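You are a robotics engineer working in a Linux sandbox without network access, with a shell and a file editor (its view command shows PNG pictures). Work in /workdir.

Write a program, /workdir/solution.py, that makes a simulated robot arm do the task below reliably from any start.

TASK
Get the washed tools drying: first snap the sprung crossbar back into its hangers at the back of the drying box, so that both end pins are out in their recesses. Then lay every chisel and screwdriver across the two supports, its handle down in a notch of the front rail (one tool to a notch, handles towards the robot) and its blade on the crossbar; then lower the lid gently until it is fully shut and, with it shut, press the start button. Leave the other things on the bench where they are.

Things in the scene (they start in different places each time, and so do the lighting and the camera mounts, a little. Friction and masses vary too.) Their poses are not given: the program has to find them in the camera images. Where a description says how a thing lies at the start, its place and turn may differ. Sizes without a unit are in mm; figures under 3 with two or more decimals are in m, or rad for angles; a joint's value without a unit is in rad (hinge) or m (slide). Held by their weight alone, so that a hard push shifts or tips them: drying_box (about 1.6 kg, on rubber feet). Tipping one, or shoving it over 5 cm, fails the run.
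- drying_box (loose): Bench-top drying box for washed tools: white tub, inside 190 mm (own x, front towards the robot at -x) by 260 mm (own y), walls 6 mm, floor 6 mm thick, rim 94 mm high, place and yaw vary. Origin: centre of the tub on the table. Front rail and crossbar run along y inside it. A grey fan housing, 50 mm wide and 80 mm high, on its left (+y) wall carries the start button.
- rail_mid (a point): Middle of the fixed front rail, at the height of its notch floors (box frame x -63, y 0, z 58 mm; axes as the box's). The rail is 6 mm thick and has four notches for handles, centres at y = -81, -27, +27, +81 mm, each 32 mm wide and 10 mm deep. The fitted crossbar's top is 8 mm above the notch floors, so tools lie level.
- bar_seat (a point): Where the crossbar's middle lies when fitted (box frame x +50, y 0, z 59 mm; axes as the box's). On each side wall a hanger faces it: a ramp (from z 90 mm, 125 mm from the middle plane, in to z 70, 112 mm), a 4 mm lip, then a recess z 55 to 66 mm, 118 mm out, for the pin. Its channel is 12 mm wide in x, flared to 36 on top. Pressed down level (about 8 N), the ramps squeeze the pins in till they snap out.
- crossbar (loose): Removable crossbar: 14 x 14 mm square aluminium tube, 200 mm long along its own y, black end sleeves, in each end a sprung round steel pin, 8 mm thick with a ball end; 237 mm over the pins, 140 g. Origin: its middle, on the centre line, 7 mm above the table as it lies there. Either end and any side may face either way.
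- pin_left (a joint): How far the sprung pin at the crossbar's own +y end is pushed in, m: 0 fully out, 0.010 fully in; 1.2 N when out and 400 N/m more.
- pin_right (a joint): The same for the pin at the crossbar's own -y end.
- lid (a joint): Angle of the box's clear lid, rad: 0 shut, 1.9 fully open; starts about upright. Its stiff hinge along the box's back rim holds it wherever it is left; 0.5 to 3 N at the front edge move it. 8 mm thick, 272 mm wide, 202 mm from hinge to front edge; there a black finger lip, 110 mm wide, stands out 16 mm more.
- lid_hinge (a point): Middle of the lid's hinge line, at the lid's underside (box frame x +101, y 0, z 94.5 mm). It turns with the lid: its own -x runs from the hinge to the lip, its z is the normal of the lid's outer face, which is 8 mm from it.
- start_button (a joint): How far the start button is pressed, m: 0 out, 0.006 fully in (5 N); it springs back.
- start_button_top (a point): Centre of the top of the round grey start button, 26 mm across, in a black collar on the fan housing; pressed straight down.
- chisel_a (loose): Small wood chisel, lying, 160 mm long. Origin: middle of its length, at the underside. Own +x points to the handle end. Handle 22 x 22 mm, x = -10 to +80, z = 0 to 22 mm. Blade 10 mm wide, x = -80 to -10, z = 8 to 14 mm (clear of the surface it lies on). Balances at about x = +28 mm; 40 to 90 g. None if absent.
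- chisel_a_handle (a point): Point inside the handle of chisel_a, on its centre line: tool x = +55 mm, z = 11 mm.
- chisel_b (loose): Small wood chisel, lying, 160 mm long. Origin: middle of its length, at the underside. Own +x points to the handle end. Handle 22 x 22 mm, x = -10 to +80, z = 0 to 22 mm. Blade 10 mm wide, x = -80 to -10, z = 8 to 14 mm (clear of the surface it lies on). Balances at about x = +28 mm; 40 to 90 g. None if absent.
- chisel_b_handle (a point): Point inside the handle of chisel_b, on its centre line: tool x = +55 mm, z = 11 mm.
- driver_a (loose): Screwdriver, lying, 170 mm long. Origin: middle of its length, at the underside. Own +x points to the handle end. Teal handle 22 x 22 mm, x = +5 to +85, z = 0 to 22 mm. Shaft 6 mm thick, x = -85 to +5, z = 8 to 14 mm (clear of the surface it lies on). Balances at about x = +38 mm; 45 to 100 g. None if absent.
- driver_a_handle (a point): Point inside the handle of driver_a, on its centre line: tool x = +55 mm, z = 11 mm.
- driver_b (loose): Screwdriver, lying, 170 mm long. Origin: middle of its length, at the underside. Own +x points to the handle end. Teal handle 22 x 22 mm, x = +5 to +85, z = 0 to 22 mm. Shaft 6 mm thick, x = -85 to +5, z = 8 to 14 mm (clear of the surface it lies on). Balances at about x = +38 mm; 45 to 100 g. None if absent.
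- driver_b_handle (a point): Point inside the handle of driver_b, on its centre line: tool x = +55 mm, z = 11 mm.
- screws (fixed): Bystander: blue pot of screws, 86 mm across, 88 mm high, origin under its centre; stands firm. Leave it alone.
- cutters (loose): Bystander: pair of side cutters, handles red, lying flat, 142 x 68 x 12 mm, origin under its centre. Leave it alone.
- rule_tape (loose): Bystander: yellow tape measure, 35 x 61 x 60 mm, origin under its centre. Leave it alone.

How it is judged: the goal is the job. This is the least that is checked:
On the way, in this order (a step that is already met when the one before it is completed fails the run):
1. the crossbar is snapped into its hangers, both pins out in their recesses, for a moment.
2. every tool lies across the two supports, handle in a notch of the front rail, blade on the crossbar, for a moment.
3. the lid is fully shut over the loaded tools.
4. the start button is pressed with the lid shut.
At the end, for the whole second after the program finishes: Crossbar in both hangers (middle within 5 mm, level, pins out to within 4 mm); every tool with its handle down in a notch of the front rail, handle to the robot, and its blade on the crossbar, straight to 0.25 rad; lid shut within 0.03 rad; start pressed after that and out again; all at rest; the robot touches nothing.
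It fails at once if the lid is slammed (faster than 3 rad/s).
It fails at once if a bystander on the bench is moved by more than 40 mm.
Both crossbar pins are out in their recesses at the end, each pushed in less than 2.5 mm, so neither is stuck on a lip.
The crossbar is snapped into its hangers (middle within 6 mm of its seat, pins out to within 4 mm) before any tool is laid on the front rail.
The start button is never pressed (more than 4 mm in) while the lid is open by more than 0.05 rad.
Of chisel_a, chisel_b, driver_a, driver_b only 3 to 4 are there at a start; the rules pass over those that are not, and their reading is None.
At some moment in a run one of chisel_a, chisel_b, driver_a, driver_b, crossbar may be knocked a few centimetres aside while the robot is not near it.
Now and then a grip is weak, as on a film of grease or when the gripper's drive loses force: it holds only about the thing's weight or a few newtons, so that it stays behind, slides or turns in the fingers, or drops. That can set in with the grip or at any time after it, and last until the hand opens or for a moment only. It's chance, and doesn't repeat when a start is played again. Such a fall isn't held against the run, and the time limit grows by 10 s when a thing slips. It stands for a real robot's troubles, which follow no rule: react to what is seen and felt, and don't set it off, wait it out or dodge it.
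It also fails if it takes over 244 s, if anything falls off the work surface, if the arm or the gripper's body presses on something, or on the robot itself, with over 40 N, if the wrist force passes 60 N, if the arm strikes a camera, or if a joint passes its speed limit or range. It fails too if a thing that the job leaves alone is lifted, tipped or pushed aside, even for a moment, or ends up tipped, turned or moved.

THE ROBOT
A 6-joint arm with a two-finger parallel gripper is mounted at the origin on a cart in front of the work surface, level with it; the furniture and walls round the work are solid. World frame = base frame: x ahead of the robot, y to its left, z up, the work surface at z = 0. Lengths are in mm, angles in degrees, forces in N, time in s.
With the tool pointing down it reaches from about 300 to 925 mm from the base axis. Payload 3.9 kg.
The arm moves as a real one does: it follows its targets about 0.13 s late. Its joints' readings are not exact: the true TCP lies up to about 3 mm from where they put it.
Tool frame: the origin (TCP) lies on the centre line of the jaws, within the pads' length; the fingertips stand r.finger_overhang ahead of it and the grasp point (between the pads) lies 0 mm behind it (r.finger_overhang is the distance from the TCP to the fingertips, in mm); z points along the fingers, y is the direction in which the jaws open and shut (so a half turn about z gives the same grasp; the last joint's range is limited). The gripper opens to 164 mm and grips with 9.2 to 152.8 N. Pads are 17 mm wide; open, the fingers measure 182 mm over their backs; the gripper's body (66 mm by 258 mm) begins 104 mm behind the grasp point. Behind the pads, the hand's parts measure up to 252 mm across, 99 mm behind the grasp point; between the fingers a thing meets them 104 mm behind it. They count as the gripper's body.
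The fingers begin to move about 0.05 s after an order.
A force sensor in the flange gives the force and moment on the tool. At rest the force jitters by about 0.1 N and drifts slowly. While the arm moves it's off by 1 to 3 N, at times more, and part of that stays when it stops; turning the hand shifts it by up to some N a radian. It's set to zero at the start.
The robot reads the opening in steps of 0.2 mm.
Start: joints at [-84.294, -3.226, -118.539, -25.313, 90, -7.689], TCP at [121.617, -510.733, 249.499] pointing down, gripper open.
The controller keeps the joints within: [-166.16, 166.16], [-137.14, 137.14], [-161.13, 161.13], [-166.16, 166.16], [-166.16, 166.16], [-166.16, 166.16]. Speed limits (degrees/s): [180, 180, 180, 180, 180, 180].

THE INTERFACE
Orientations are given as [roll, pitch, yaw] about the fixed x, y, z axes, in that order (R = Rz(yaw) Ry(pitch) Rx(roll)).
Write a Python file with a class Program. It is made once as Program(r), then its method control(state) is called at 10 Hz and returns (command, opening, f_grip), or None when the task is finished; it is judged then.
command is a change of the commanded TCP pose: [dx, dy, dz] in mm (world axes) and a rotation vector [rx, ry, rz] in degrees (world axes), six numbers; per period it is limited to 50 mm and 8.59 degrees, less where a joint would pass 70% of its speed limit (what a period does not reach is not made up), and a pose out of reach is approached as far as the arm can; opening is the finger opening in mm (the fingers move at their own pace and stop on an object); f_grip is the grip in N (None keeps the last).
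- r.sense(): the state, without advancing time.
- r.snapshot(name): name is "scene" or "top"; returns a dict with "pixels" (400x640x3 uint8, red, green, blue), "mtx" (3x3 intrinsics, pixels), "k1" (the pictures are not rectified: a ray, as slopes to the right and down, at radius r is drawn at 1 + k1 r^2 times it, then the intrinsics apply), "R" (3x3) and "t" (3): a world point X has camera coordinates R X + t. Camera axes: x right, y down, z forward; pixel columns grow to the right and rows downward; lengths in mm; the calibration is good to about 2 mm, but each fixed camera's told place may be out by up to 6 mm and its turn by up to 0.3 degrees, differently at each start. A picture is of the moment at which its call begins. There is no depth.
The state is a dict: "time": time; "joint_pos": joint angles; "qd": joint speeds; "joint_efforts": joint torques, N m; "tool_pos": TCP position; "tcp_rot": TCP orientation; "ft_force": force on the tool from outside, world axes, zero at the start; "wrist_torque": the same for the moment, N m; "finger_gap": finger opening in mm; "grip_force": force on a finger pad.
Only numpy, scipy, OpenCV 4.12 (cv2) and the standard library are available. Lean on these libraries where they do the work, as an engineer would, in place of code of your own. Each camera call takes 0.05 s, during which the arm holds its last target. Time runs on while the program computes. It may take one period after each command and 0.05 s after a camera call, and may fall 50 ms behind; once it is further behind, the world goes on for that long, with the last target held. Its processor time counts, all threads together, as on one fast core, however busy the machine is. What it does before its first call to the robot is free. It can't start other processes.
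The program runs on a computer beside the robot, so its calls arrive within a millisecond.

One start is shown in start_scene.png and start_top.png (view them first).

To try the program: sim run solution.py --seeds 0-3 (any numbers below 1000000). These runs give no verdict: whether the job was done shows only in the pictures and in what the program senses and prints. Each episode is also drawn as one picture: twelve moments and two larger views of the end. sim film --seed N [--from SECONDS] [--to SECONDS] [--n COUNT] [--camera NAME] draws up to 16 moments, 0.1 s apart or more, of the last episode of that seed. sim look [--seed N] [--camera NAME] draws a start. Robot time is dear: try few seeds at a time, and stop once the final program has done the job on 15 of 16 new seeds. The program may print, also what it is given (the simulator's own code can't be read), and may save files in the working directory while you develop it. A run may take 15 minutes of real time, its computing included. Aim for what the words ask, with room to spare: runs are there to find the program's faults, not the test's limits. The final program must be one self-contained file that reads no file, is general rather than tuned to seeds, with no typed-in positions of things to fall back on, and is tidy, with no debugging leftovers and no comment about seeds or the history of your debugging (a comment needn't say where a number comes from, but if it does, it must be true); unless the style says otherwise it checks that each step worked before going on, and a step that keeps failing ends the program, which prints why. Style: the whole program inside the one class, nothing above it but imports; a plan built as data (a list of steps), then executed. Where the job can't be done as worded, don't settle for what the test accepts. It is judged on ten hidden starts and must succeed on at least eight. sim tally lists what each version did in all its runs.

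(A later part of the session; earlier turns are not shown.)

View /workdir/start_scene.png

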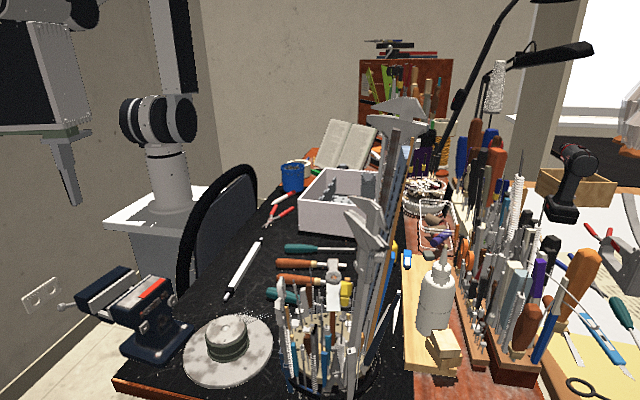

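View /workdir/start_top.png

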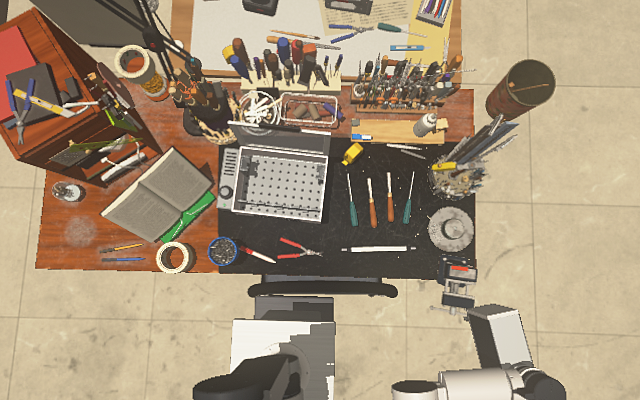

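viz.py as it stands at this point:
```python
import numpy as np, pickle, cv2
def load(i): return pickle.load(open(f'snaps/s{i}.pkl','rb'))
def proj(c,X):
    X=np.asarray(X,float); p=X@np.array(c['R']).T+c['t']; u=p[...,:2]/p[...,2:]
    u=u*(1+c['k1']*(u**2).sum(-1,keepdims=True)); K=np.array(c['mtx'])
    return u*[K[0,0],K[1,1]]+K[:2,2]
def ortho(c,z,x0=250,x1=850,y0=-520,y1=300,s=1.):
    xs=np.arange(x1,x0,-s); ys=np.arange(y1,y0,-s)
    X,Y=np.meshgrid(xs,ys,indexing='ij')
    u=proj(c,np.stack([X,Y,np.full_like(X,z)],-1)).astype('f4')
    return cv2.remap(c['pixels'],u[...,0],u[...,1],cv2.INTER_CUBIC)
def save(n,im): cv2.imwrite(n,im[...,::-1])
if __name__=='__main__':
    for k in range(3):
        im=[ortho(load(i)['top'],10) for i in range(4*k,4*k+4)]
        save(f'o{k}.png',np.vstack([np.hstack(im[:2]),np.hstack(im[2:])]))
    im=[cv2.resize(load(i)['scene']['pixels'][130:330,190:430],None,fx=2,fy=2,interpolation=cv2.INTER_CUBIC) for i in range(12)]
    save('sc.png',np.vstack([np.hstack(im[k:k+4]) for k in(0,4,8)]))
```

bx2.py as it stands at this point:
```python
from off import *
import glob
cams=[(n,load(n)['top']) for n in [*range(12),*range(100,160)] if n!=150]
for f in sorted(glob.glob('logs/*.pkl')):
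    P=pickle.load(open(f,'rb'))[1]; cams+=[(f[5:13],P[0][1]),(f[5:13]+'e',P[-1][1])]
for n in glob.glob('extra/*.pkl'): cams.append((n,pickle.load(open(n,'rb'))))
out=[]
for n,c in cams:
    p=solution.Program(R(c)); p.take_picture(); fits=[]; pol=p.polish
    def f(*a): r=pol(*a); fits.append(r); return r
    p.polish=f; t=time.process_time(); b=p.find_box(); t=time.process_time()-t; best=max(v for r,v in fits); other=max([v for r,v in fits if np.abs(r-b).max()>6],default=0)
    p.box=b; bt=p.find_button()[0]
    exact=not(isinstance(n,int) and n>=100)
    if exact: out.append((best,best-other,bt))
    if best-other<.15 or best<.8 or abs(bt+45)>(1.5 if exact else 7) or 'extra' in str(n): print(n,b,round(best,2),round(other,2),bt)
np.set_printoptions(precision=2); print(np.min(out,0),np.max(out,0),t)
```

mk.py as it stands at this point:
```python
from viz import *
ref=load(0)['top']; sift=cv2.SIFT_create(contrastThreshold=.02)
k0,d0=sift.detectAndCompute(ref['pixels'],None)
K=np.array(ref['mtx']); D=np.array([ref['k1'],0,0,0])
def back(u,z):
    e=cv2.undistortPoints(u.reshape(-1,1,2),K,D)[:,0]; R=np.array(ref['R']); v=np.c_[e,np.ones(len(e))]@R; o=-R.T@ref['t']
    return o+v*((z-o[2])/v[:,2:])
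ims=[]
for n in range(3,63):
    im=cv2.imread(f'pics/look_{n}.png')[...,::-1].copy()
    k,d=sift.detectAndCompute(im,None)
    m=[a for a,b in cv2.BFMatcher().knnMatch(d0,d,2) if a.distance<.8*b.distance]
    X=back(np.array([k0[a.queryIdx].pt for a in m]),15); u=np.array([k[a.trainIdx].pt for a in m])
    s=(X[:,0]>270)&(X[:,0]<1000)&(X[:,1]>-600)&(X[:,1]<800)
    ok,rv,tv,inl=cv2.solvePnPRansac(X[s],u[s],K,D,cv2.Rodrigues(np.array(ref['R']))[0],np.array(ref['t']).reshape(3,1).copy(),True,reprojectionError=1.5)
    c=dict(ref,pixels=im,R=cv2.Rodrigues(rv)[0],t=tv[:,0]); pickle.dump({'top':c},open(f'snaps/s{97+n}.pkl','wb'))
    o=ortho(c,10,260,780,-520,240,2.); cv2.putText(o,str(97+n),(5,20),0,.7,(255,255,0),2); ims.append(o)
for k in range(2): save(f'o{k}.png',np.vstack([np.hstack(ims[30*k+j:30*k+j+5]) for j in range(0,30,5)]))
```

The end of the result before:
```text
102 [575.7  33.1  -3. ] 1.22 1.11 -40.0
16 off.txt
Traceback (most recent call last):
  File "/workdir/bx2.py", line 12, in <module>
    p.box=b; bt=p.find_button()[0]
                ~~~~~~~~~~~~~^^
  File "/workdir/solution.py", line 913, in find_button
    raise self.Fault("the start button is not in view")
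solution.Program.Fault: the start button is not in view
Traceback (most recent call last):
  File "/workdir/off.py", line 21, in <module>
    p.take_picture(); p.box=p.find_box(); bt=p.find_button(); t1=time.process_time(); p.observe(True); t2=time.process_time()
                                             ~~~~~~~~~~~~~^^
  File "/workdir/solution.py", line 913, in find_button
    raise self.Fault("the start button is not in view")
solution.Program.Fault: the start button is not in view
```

```bash
cd /workdir; python3 - <<'E'
from viz import *
print([(round(load(i)['top']['mtx'][0][0],1),round(load(i)['top']['k1'],3)) for i in range(4)])
s=open('mk.py').read()
s=s.replace("    c=dict(ref,pixels=im,R=cv2.Rodrigues(rv)[0],t=tv[:,0]);","""    from scipy.optimize import least_squares
    def cam(v): Rm=cv2.Rodrigues(v[:3])[0]; return dict(ref,pixels=im,R=Rm,t=-Rm@(v[3:]*100))
    I=inl[:,0]; v0=np.r_[cv2.Rodrigues(np.array(ref['R']))[0][:,0],3.3,-.88,14.4]
    c=cam(least_squares(lambda v:np.r_[(proj(cam(v),X[s][I])-u[s][I]).ravel(),(v[3:]-v0[3:])*[60,60,15]],v0,loss='soft_l1').x)
    pickle.dump({'top':c},open(f'snaps/s{97+n}.pkl','wb')); continue;""")
exec(s.split("for k in range(2)")[0])
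E
sed -i 's/ if n!=150//' bx2.py; python3 bx2.py
```

```text
[(np.float64(450.9), 0.041), (np.float64(450.9), 0.041), (np.float64(450.9), 0.041), (np.float64(450.9), 0.041)]
extra/1015.pkl [573.4  19.4  -5.7] 1.8 1.51 -45.5
[  1.46   0.25 -46.5 ] [  2.34   0.48 -44.  ] 0.2138374820000024
```

```bash
cd /workdir; OMP_NUM_THREADS=1 python3 off.py > off.txt; grep -E "RELOC 0|None|BAR-|NOBAR|Err| n[0125]" off.txt | cut -c1-140; wc -l off.txt; awk 'length>120' solution.py; sim run solution.py --seeds 1015 | grep -v drawn; sim run solution.py --seeds 2000-2005 | grep -v -E "drawn|printed"
```

```text
132 btn-46.0 n3 BAR-RELOC 8 (np.int64(-90), np.float64(42.0)) | RELOC 150 (-38, 0.0) RELOC 170 (-38, 0.0) RELOC 188 (-28, 0.0) [0.2 0.4 0.1 
72 off.txt
seed 1015: ran (126.32 s, 2.27 s of it while the program computed)
  peaks (forces smoothed over 0.04 s; joint_speed as a share of its limit): {'wrist_N': 16.01, 'joint_speed': 0.54}
  printed:
    Finished after 125 s.
1 run
seed 2000: ran (125.14 s, 2.34 s of it while the program computed)
  peaks (forces smoothed over 0.04 s; joint_speed as a share of its limit): {'wrist_N': 15.48, 'joint_speed': 0.56}
    65 s, load tool 2: the chisel slipped out of the fingers
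    72 s, load tool 2: the chisel slipped out of the fingers
    Finished after 124 s.
seed 2001: ran (125.29 s, 2.24 s of it while the program computed)
  peaks (forces smoothed over 0.04 s; joint_speed as a share of its limit): {'wrist_N': 14.71, 'joint_speed': 0.6}
    Finished after 124 s.
seed 2002: ran (113.7 s, 1.9 s of it while the program computed)
  peaks (forces smoothed over 0.04 s; joint_speed as a share of its limit): {'wrist_N': 15.83, 'joint_speed': 0.47}
    Finished after 112 s.
seed 2003: ran (133.57 s, 2.38 s of it while the program computed)
  peaks (forces smoothed over 0.04 s; joint_speed as a share of its limit): {'wrist_N': 25.84, 'joint_speed': 0.48}
    81 s, load tool 3: the chisel slipped out of the fingers
    Finished after 132 s.
seed 2004: ran (109.79 s, 1.89 s of it while the program computed)
  peaks (forces smoothed over 0.04 s; joint_speed as a share of its limit): {'wrist_N': 16.05, 'joint_speed': 0.53}
    Finished after 108 s.
seed 2005: ran (131.25 s, 2.45 s of it while the program computed)
  peaks (forces smoothed over 0.04 s; joint_speed as a share of its limit): {'wrist_N': 16.53, 'joint_speed': 0.48}
    63 s, load tool 2: the driver slipped out of the fingers
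    Finished after 130 s.
6 run
```

```bash
cd /workdir; sim run solution.py --seeds 2006-2010 | grep -v -E "drawn|printed"; sim run solution.py --seeds 2011-2015 | grep -v -E "drawn|printed"; sim tally | tail -2
```

```text
seed 2006: ran (123.57 s, 2.52 s of it while the program computed)
  peaks (forces smoothed over 0.04 s; joint_speed as a share of its limit): {'wrist_N': 15.97, 'joint_speed': 0.58}
    Finished after 122 s.
seed 2007: ran (79.89 s, 3.79 s of it while the program computed)
  peaks (forces smoothed over 0.04 s; joint_speed as a share of its limit): {'wrist_N': 15.31, 'joint_speed': 0.5}
    72 s, load tool 3: no way to get hold of the driver
    74 s, load tool 3: no way to get hold of the driver
    75 s, load tool 3: no way to get hold of the driver
    76 s, load tool 3: no way to get hold of the driver
    77 s, load tool 3: no way to get hold of the driver
    78 s, load tool 3: no way to get hold of the driver
    Stopping: could not load tool 3 in 6 tries.
seed 2008: ran (137.24 s, 2.74 s of it while the program computed)
  peaks (forces smoothed over 0.04 s; joint_speed as a share of its limit): {'wrist_N': 19.66, 'joint_speed': 0.56}
    Finished after 136 s.
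seed 2009: ran (135.92 s, 2.83 s of it while the program computed)
  peaks (forces smoothed over 0.04 s; joint_speed as a share of its limit): {'wrist_N': 18.67, 'joint_speed': 0.61}
    Finished after 135 s.
seed 2010: ran (135.37 s, 2.67 s of it while the program computed)
  peaks (forces smoothed over 0.04 s; joint_speed as a share of its limit): {'wrist_N': 18.08, 'joint_speed': 0.43}
    Finished after 134 s.
5 run
seed 2011: ran (113.87 s, 2.42 s of it while the program computed)
  peaks (forces smoothed over 0.04 s; joint_speed as a share of its limit): {'wrist_N': 16.74, 'joint_speed': 0.39}
    Finished after 113 s.
seed 2012: ran (187.35 s, 4.75 s of it while the program computed)
  peaks (forces smoothed over 0.04 s; joint_speed as a share of its limit): {'wrist_N': 14.11, 'joint_speed': 0.48}
    48 s, load tool 1: the chisel slipped out of the fingers
    136 s, load tool 3: missed the chisel
    Finished after 186 s.
seed 2013: ran (130.52 s, 2.33 s of it while the program computed)
  peaks (forces smoothed over 0.04 s; joint_speed as a share of its limit): {'wrist_N': 16.72, 'joint_speed': 0.44}
    94 s, load tool 4: the driver slipped out of the fingers
    Finished after 129 s.
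seed 2014: ran (147.09 s, 3.44 s of it while the program computed)
  peaks (forces smoothed over 0.04 s; joint_speed as a share of its limit): {'wrist_N': 14.44, 'joint_speed': 0.47}
    Finished after 146 s.
seed 2015: ran (111.13 s, 1.93 s of it while the program computed)
  peaks (forces smoothed over 0.04 s; joint_speed as a share of its limit): {'wrist_N': 15.9, 'joint_speed': 0.49}
    Finished after 110 s.
5 run
version 15, inj.py: 1 runs, on seeds 1015; peak wrist force 14 N, highest fall 13 mm, largest shift of a thing to be left alone 0 mm
version 16, solution.py as it stands: 17 runs, on seeds 1015,2000-2015; peak wrist force 26 N, highest fall 2 mm, largest shift of a thing to be left alone 0 mm
```

```bash
cd /workdir; cat > chk.py <<'E'
import subprocess,cv2,numpy as np
T={2000:124,2001:124,2002:112,2003:132,2004:108,2005:130,2006:122,2007:None,2008:136,2009:135,2010:134,2011:113,2012:186,2013:129,2014:146,2015:110}
def film(s,t):
    o=subprocess.run(f'sim film --seed {s} --from {t} --to {t+.05} --n 1 --camera top'.split(),capture_output=True,text=True).stdout
    return cv2.imread(o.split('picture:')[1].strip())
ims=[]
for s,t in T.items():
    im=film(s,75 if t is None else t-20.3); h,w=im.shape[:2]
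    c=cv2.resize(im[int(.3*h):int(.7*h),int(.29*w):int(.79*w)],(480,288),interpolation=cv2.INTER_CUBIC); cv2.putText(c,str(s),(5,22),0,.8,(0,255,255),2); ims.append(c)
print(h,w); cv2.imwrite('ends.png',np.vstack([np.hstack(ims[k:k+4]) for k in range(0,16,4)]))
E
python3 chk.py; sim film --seed 2012 --from 44 --to 164 --n 16 --camera top
```

View /workdir/ends.png

```text
450 1200
picture: /workdir/pics/part_21_2012.png
```

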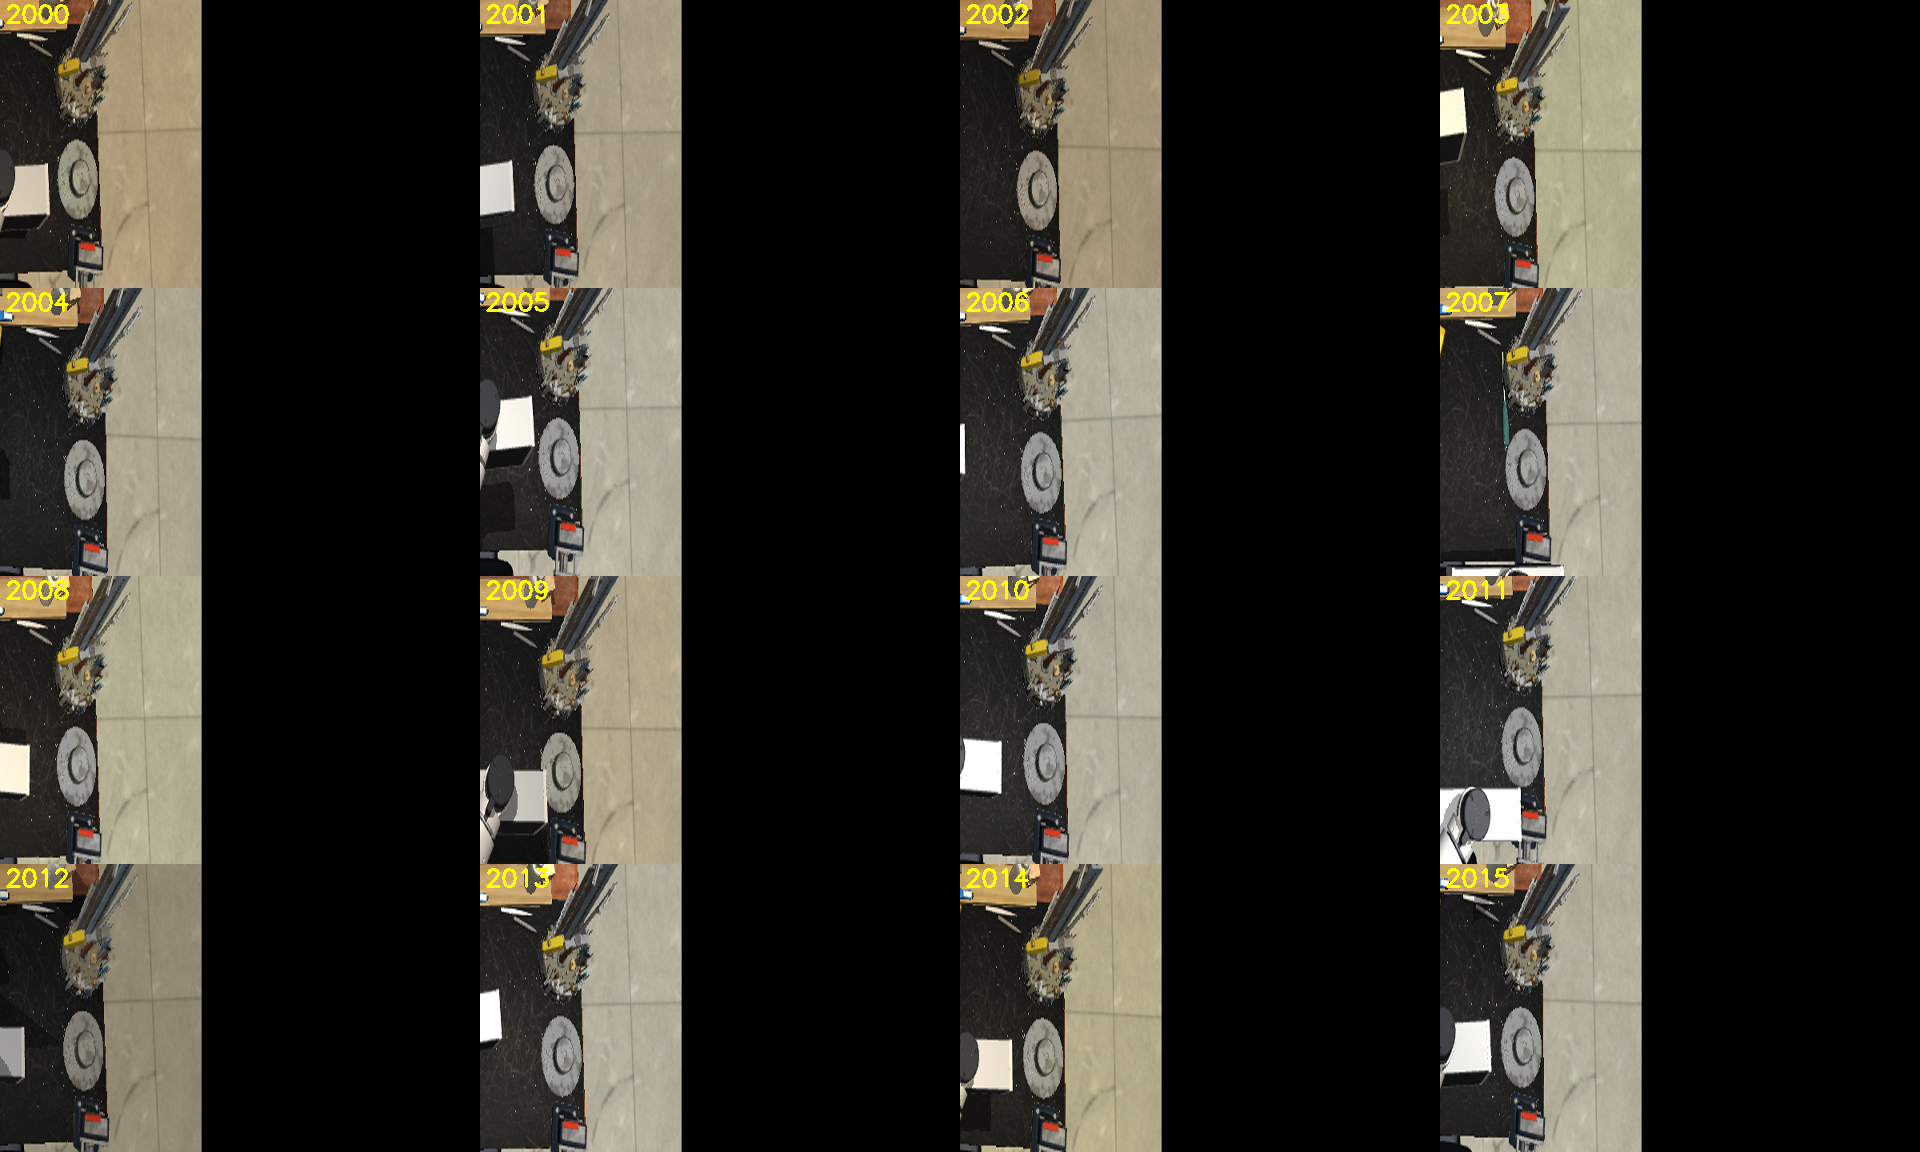

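```bash
cd /workdir; sed -i 's/t-20.3/t-21.2/; s/im\[int(.3\*h):int(.7\*h),int(.29\*w):int(.79\*w)\]/im[130:310,160:460]/' chk.py; python3 chk.py; sim film --seed 2007 --from 2 --to 72 --n 4 --camera top
```

View /workdir/ends.png

View /workdir/pics/part_21_2012.png

```text
450 1200
picture: /workdir/pics/part_38_2007.png
```

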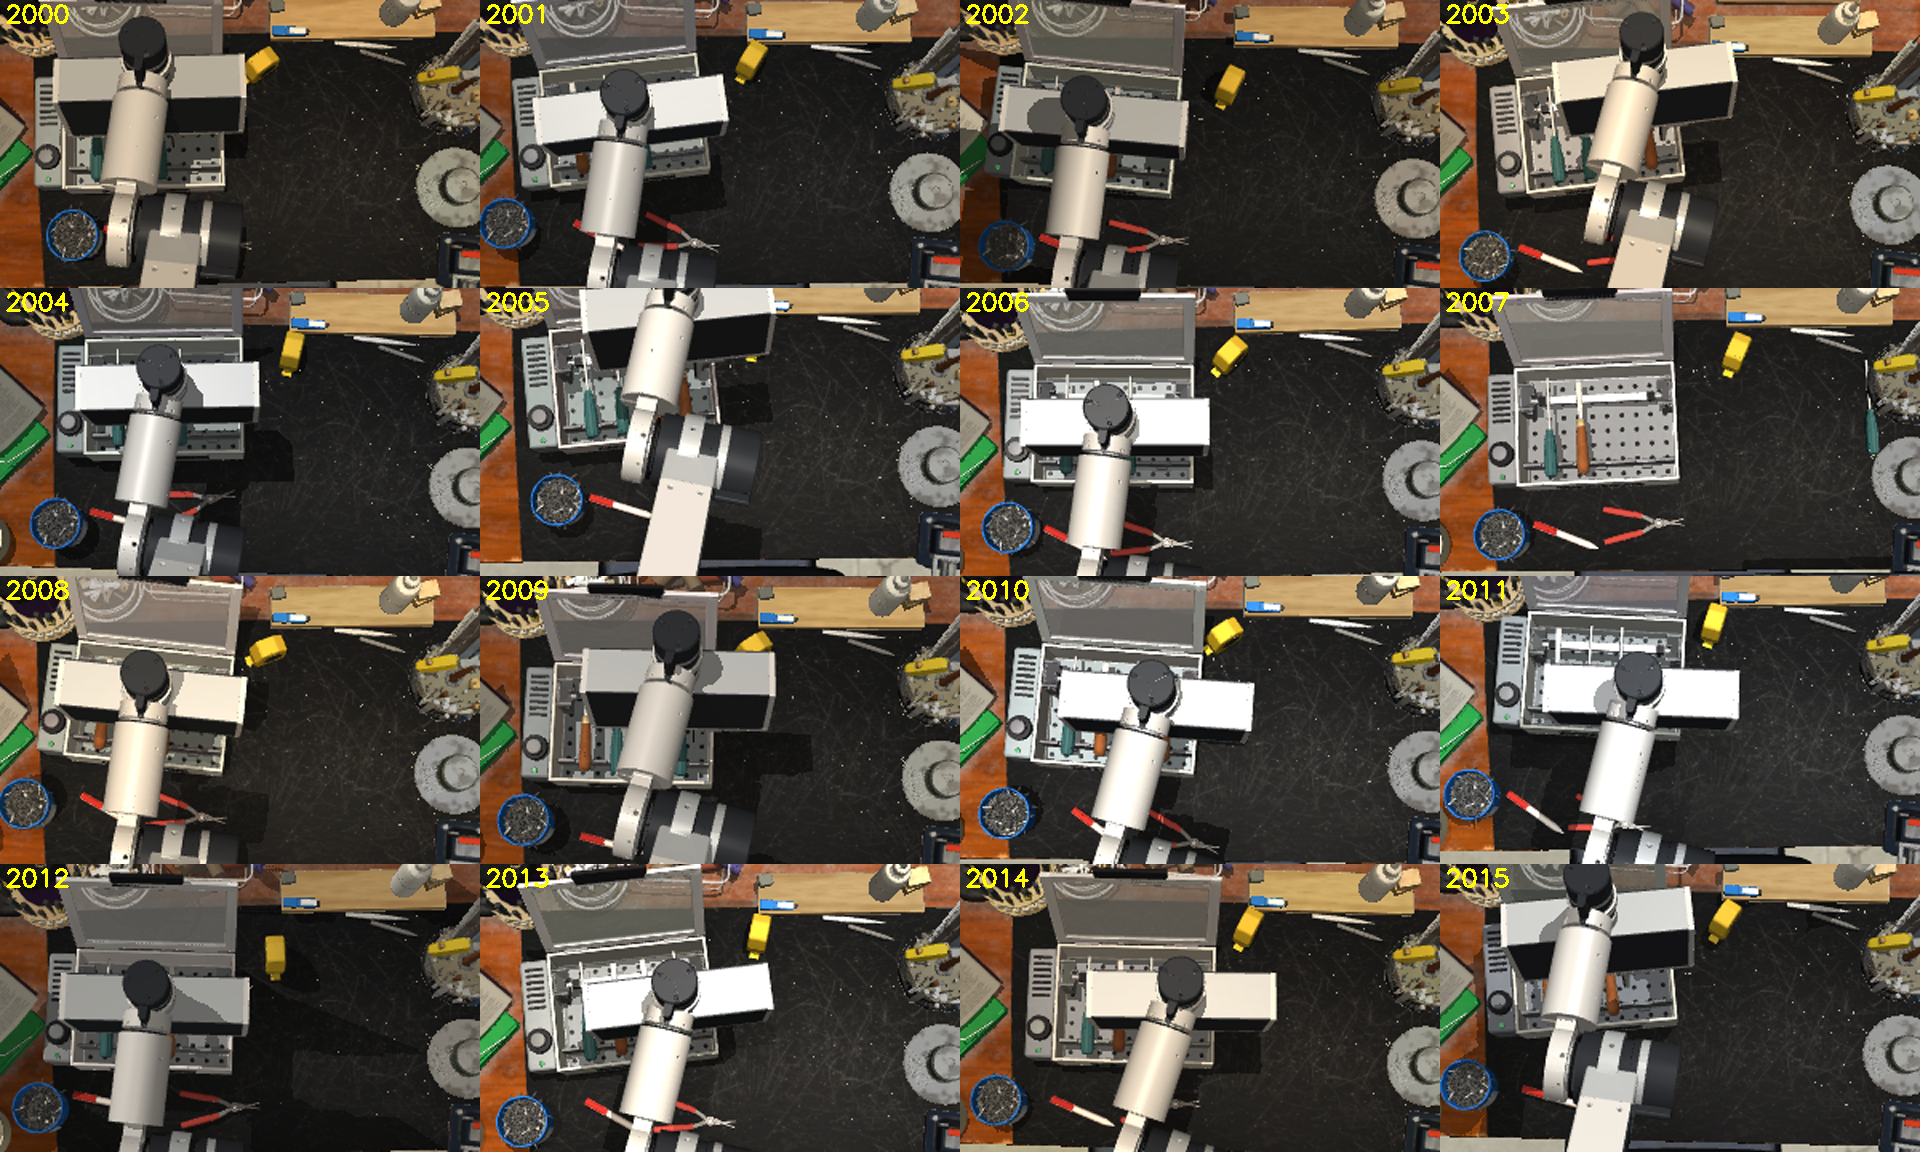

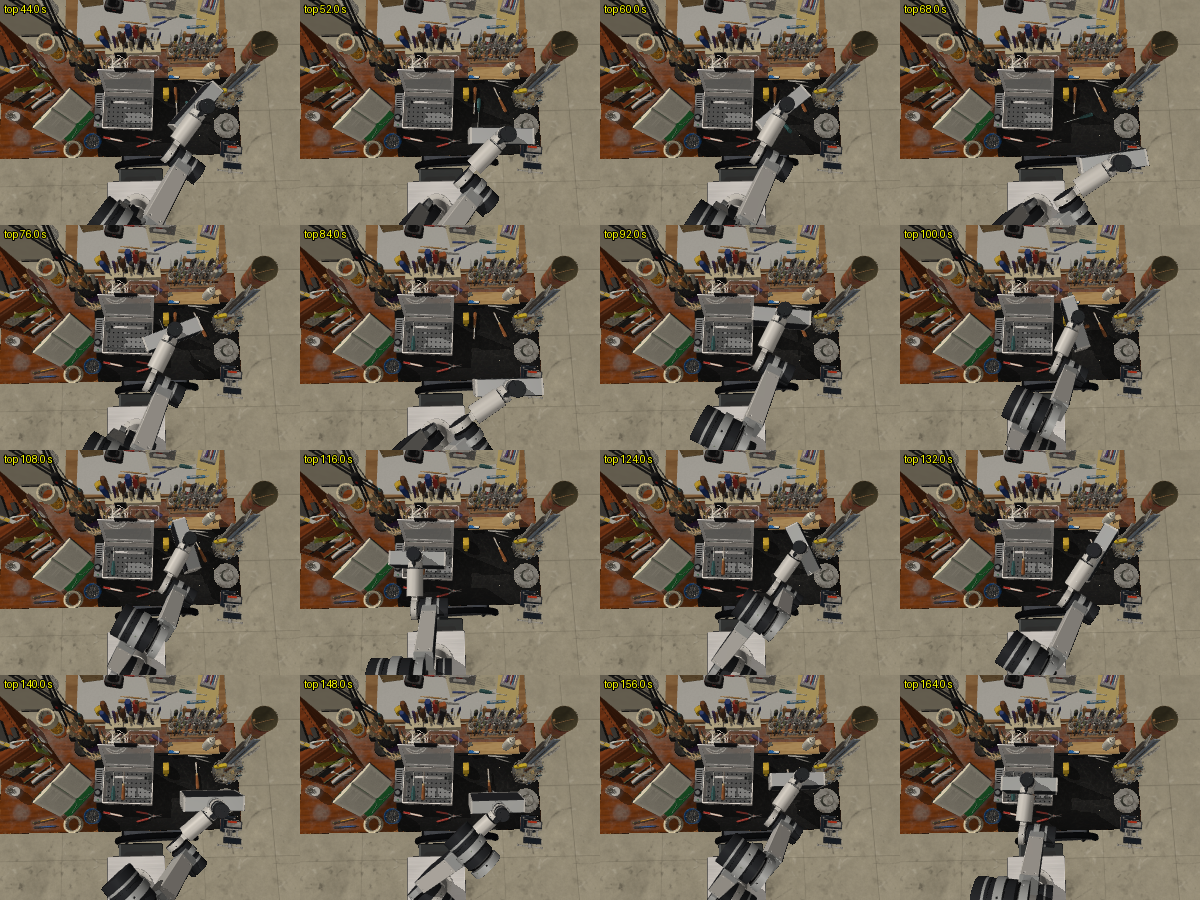

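```bash
cd /workdir; sed -i 's/t-21.2/t-18.9/' chk.py; python3 chk.py; grep -n -i -E "seed|debug|TODO|pickle|open\(" solution.py; sim tally | tail -1
```

View /workdir/ends.png

View /workdir/pics/part_38_2007.png

```text
450 1200
version 16, solution.py as it stands: 17 runs, on seeds 1015,2000-2015; peak wrist force 26 N, highest fall 2 mm, largest shift of a thing to be left alone 0 mm
```

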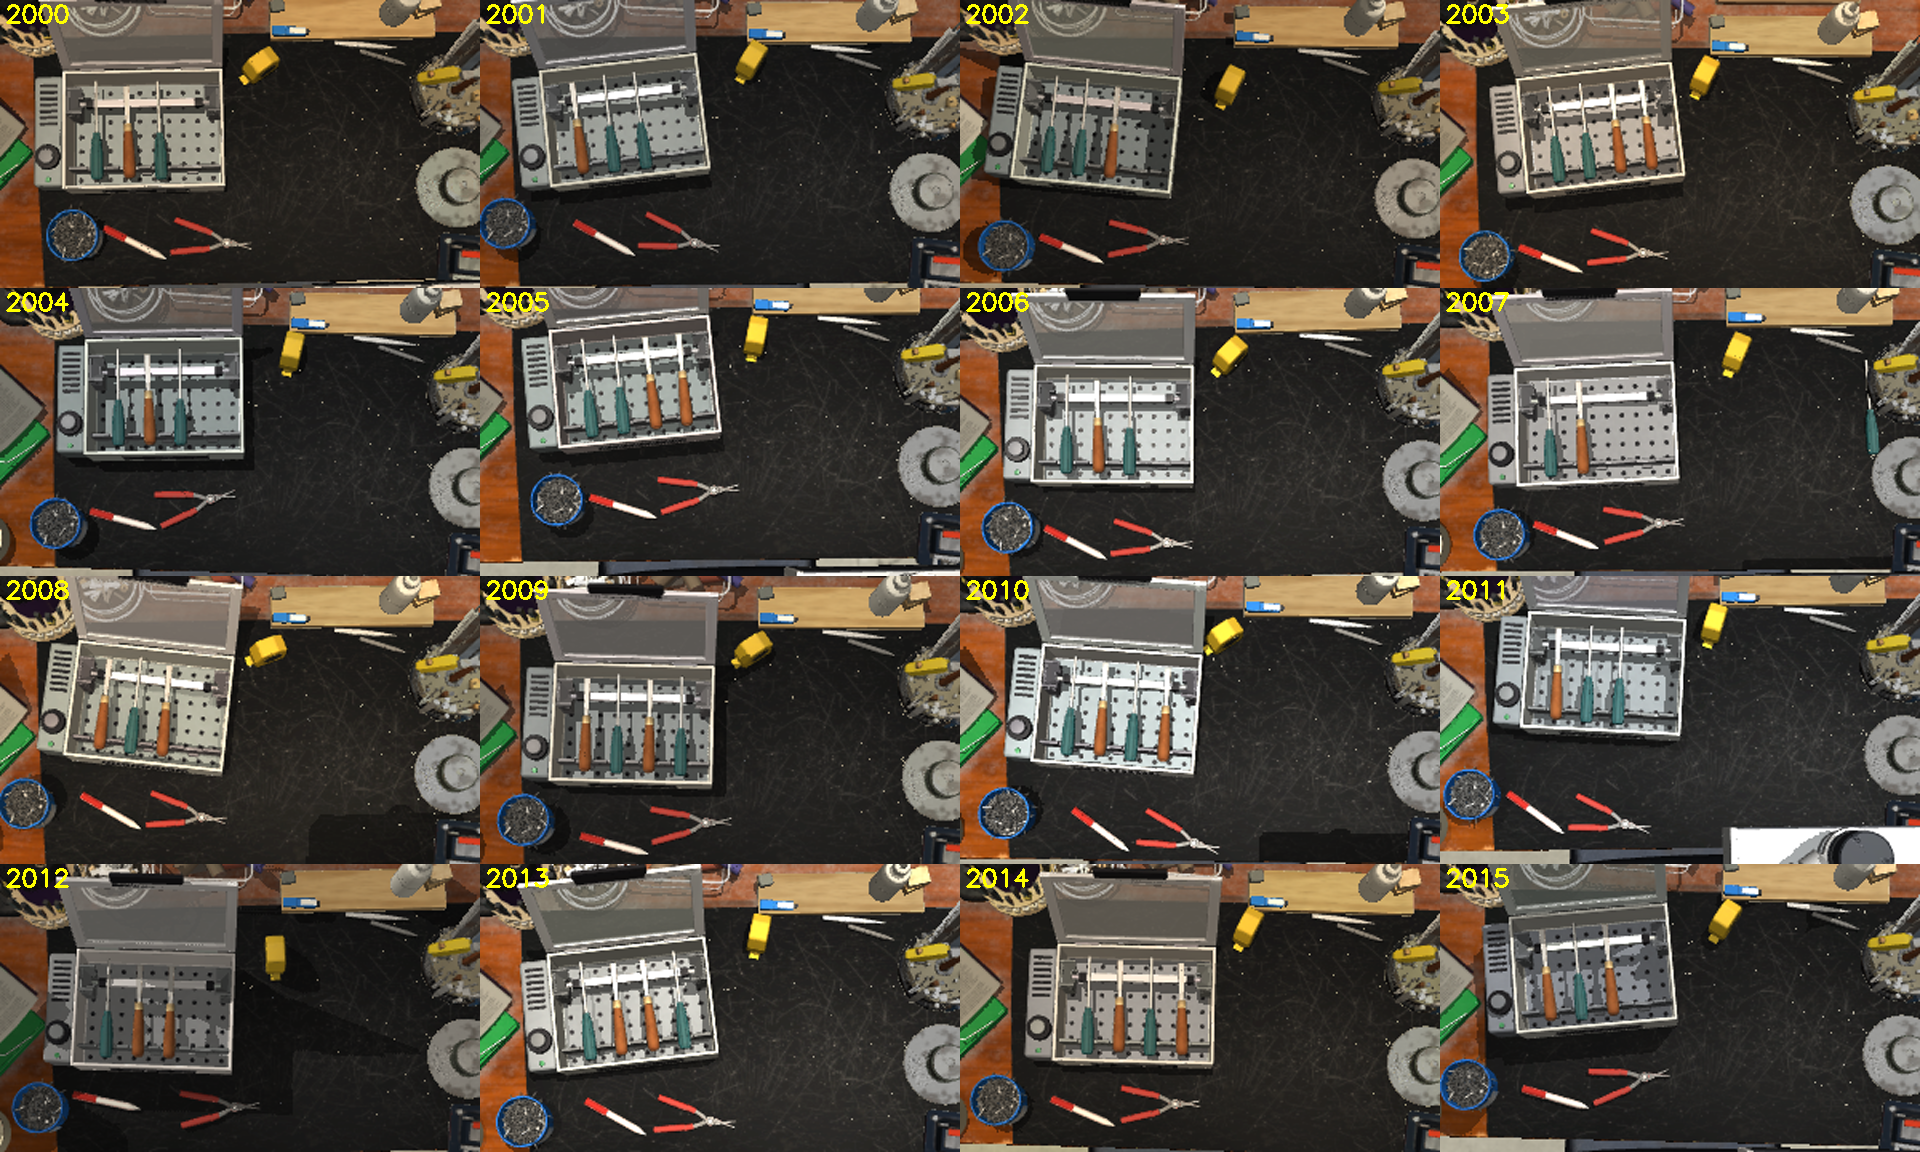

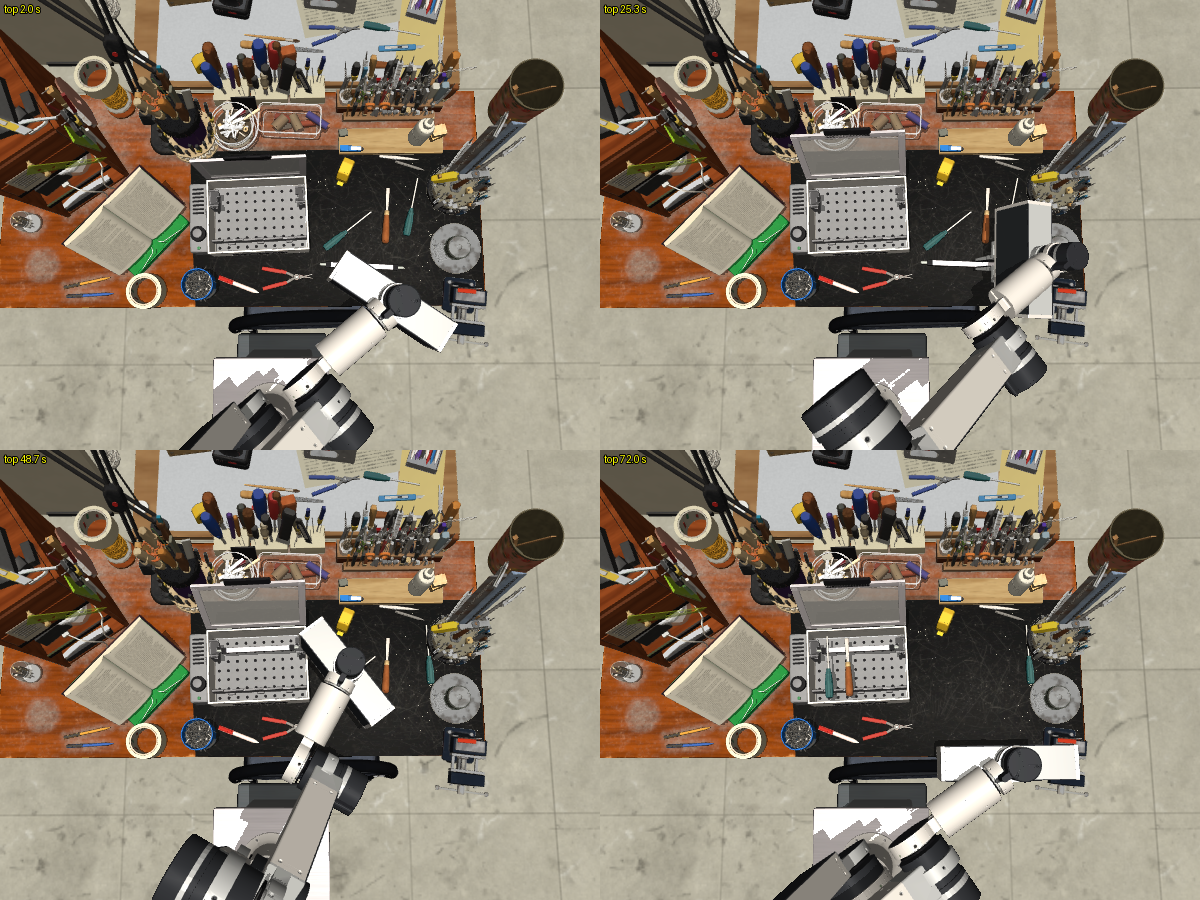

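```bash
cd /workdir && sim tally | tail -40; python3 -m py_compile solution.py && echo compiled; wc -l solution.py; head -15 solution.py
```

```text
versions 1-4: 15 runs
version 5, dev.py: 1 runs, on seeds 1; peak wrist force 40 N, highest fall 1 mm, largest shift of a thing to be left alone 0 mm
version 6, dev.py: 4 runs, on seeds 20-23; peak wrist force 16 N, highest fall 2 mm, largest shift of a thing to be left alone 0 mm
version 7, inj.py: 2 runs, on seeds 24-25; peak wrist force 12 N, highest fall 26 mm, largest shift of a thing to be left alone 0 mm
version 8, inj.py: 2 runs, on seeds 24-25; peak wrist force 42 N, highest fall 42 mm, largest shift of a thing to be left alone 0 mm
version 9, inj.py: 1 runs, on seeds 24; peak wrist force 12 N, highest fall 19 mm, largest shift of a thing to be left alone 0 mm
version 10, inj.py: 1 runs, on seeds 26; peak wrist force 20 N, highest fall 28 mm, largest shift of a thing to be left alone 0 mm
version 11, inj.py: 1 runs, on seeds 24; peak wrist force 18 N, highest fall 37 mm, largest shift of a thing to be left alone 0 mm
version 12, inj.py: 1 runs, on seeds 26; peak wrist force 15 N, highest fall 45 mm, largest shift of a thing to be left alone 0 mm
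version 13, inj.py: 1 runs, on seeds 21; peak wrist force 27 N, highest fall 44 mm, largest shift of a thing to be left alone 0 mm
version 14, solution.py: 16 runs, on seeds 1000-1015; peak wrist force 27 N, highest fall 19 mm, largest shift of a thing to be left alone 0 mm
version 15, inj.py: 1 runs, on seeds 1015; peak wrist force 14 N, highest fall 13 mm, largest shift of a thing to be left alone 0 mm
version 16, solution.py as it stands: 17 runs, on seeds 1015,2000-2015; peak wrist force 26 N, highest fall 2 mm, largest shift of a thing to be left alone 0 mm
compiled
1048 solution.py
from collections import deque, namedtuple
from functools import partial
from itertools import product

import cv2
import numpy as np
from scipy import ndimage, optimize
from scipy.spatial.transform import Rotation


class Program:
    """Fits the crossbar, loads the tools, shuts the lid and starts the dryer.

    Lengths are in mm and angles in degrees. A place on the bench is (x, y, heading). A hand pose is
    (x, y, z, yaw, roll, pitch): pointing down, turned by yaw, then rolled about the line of a thing
```

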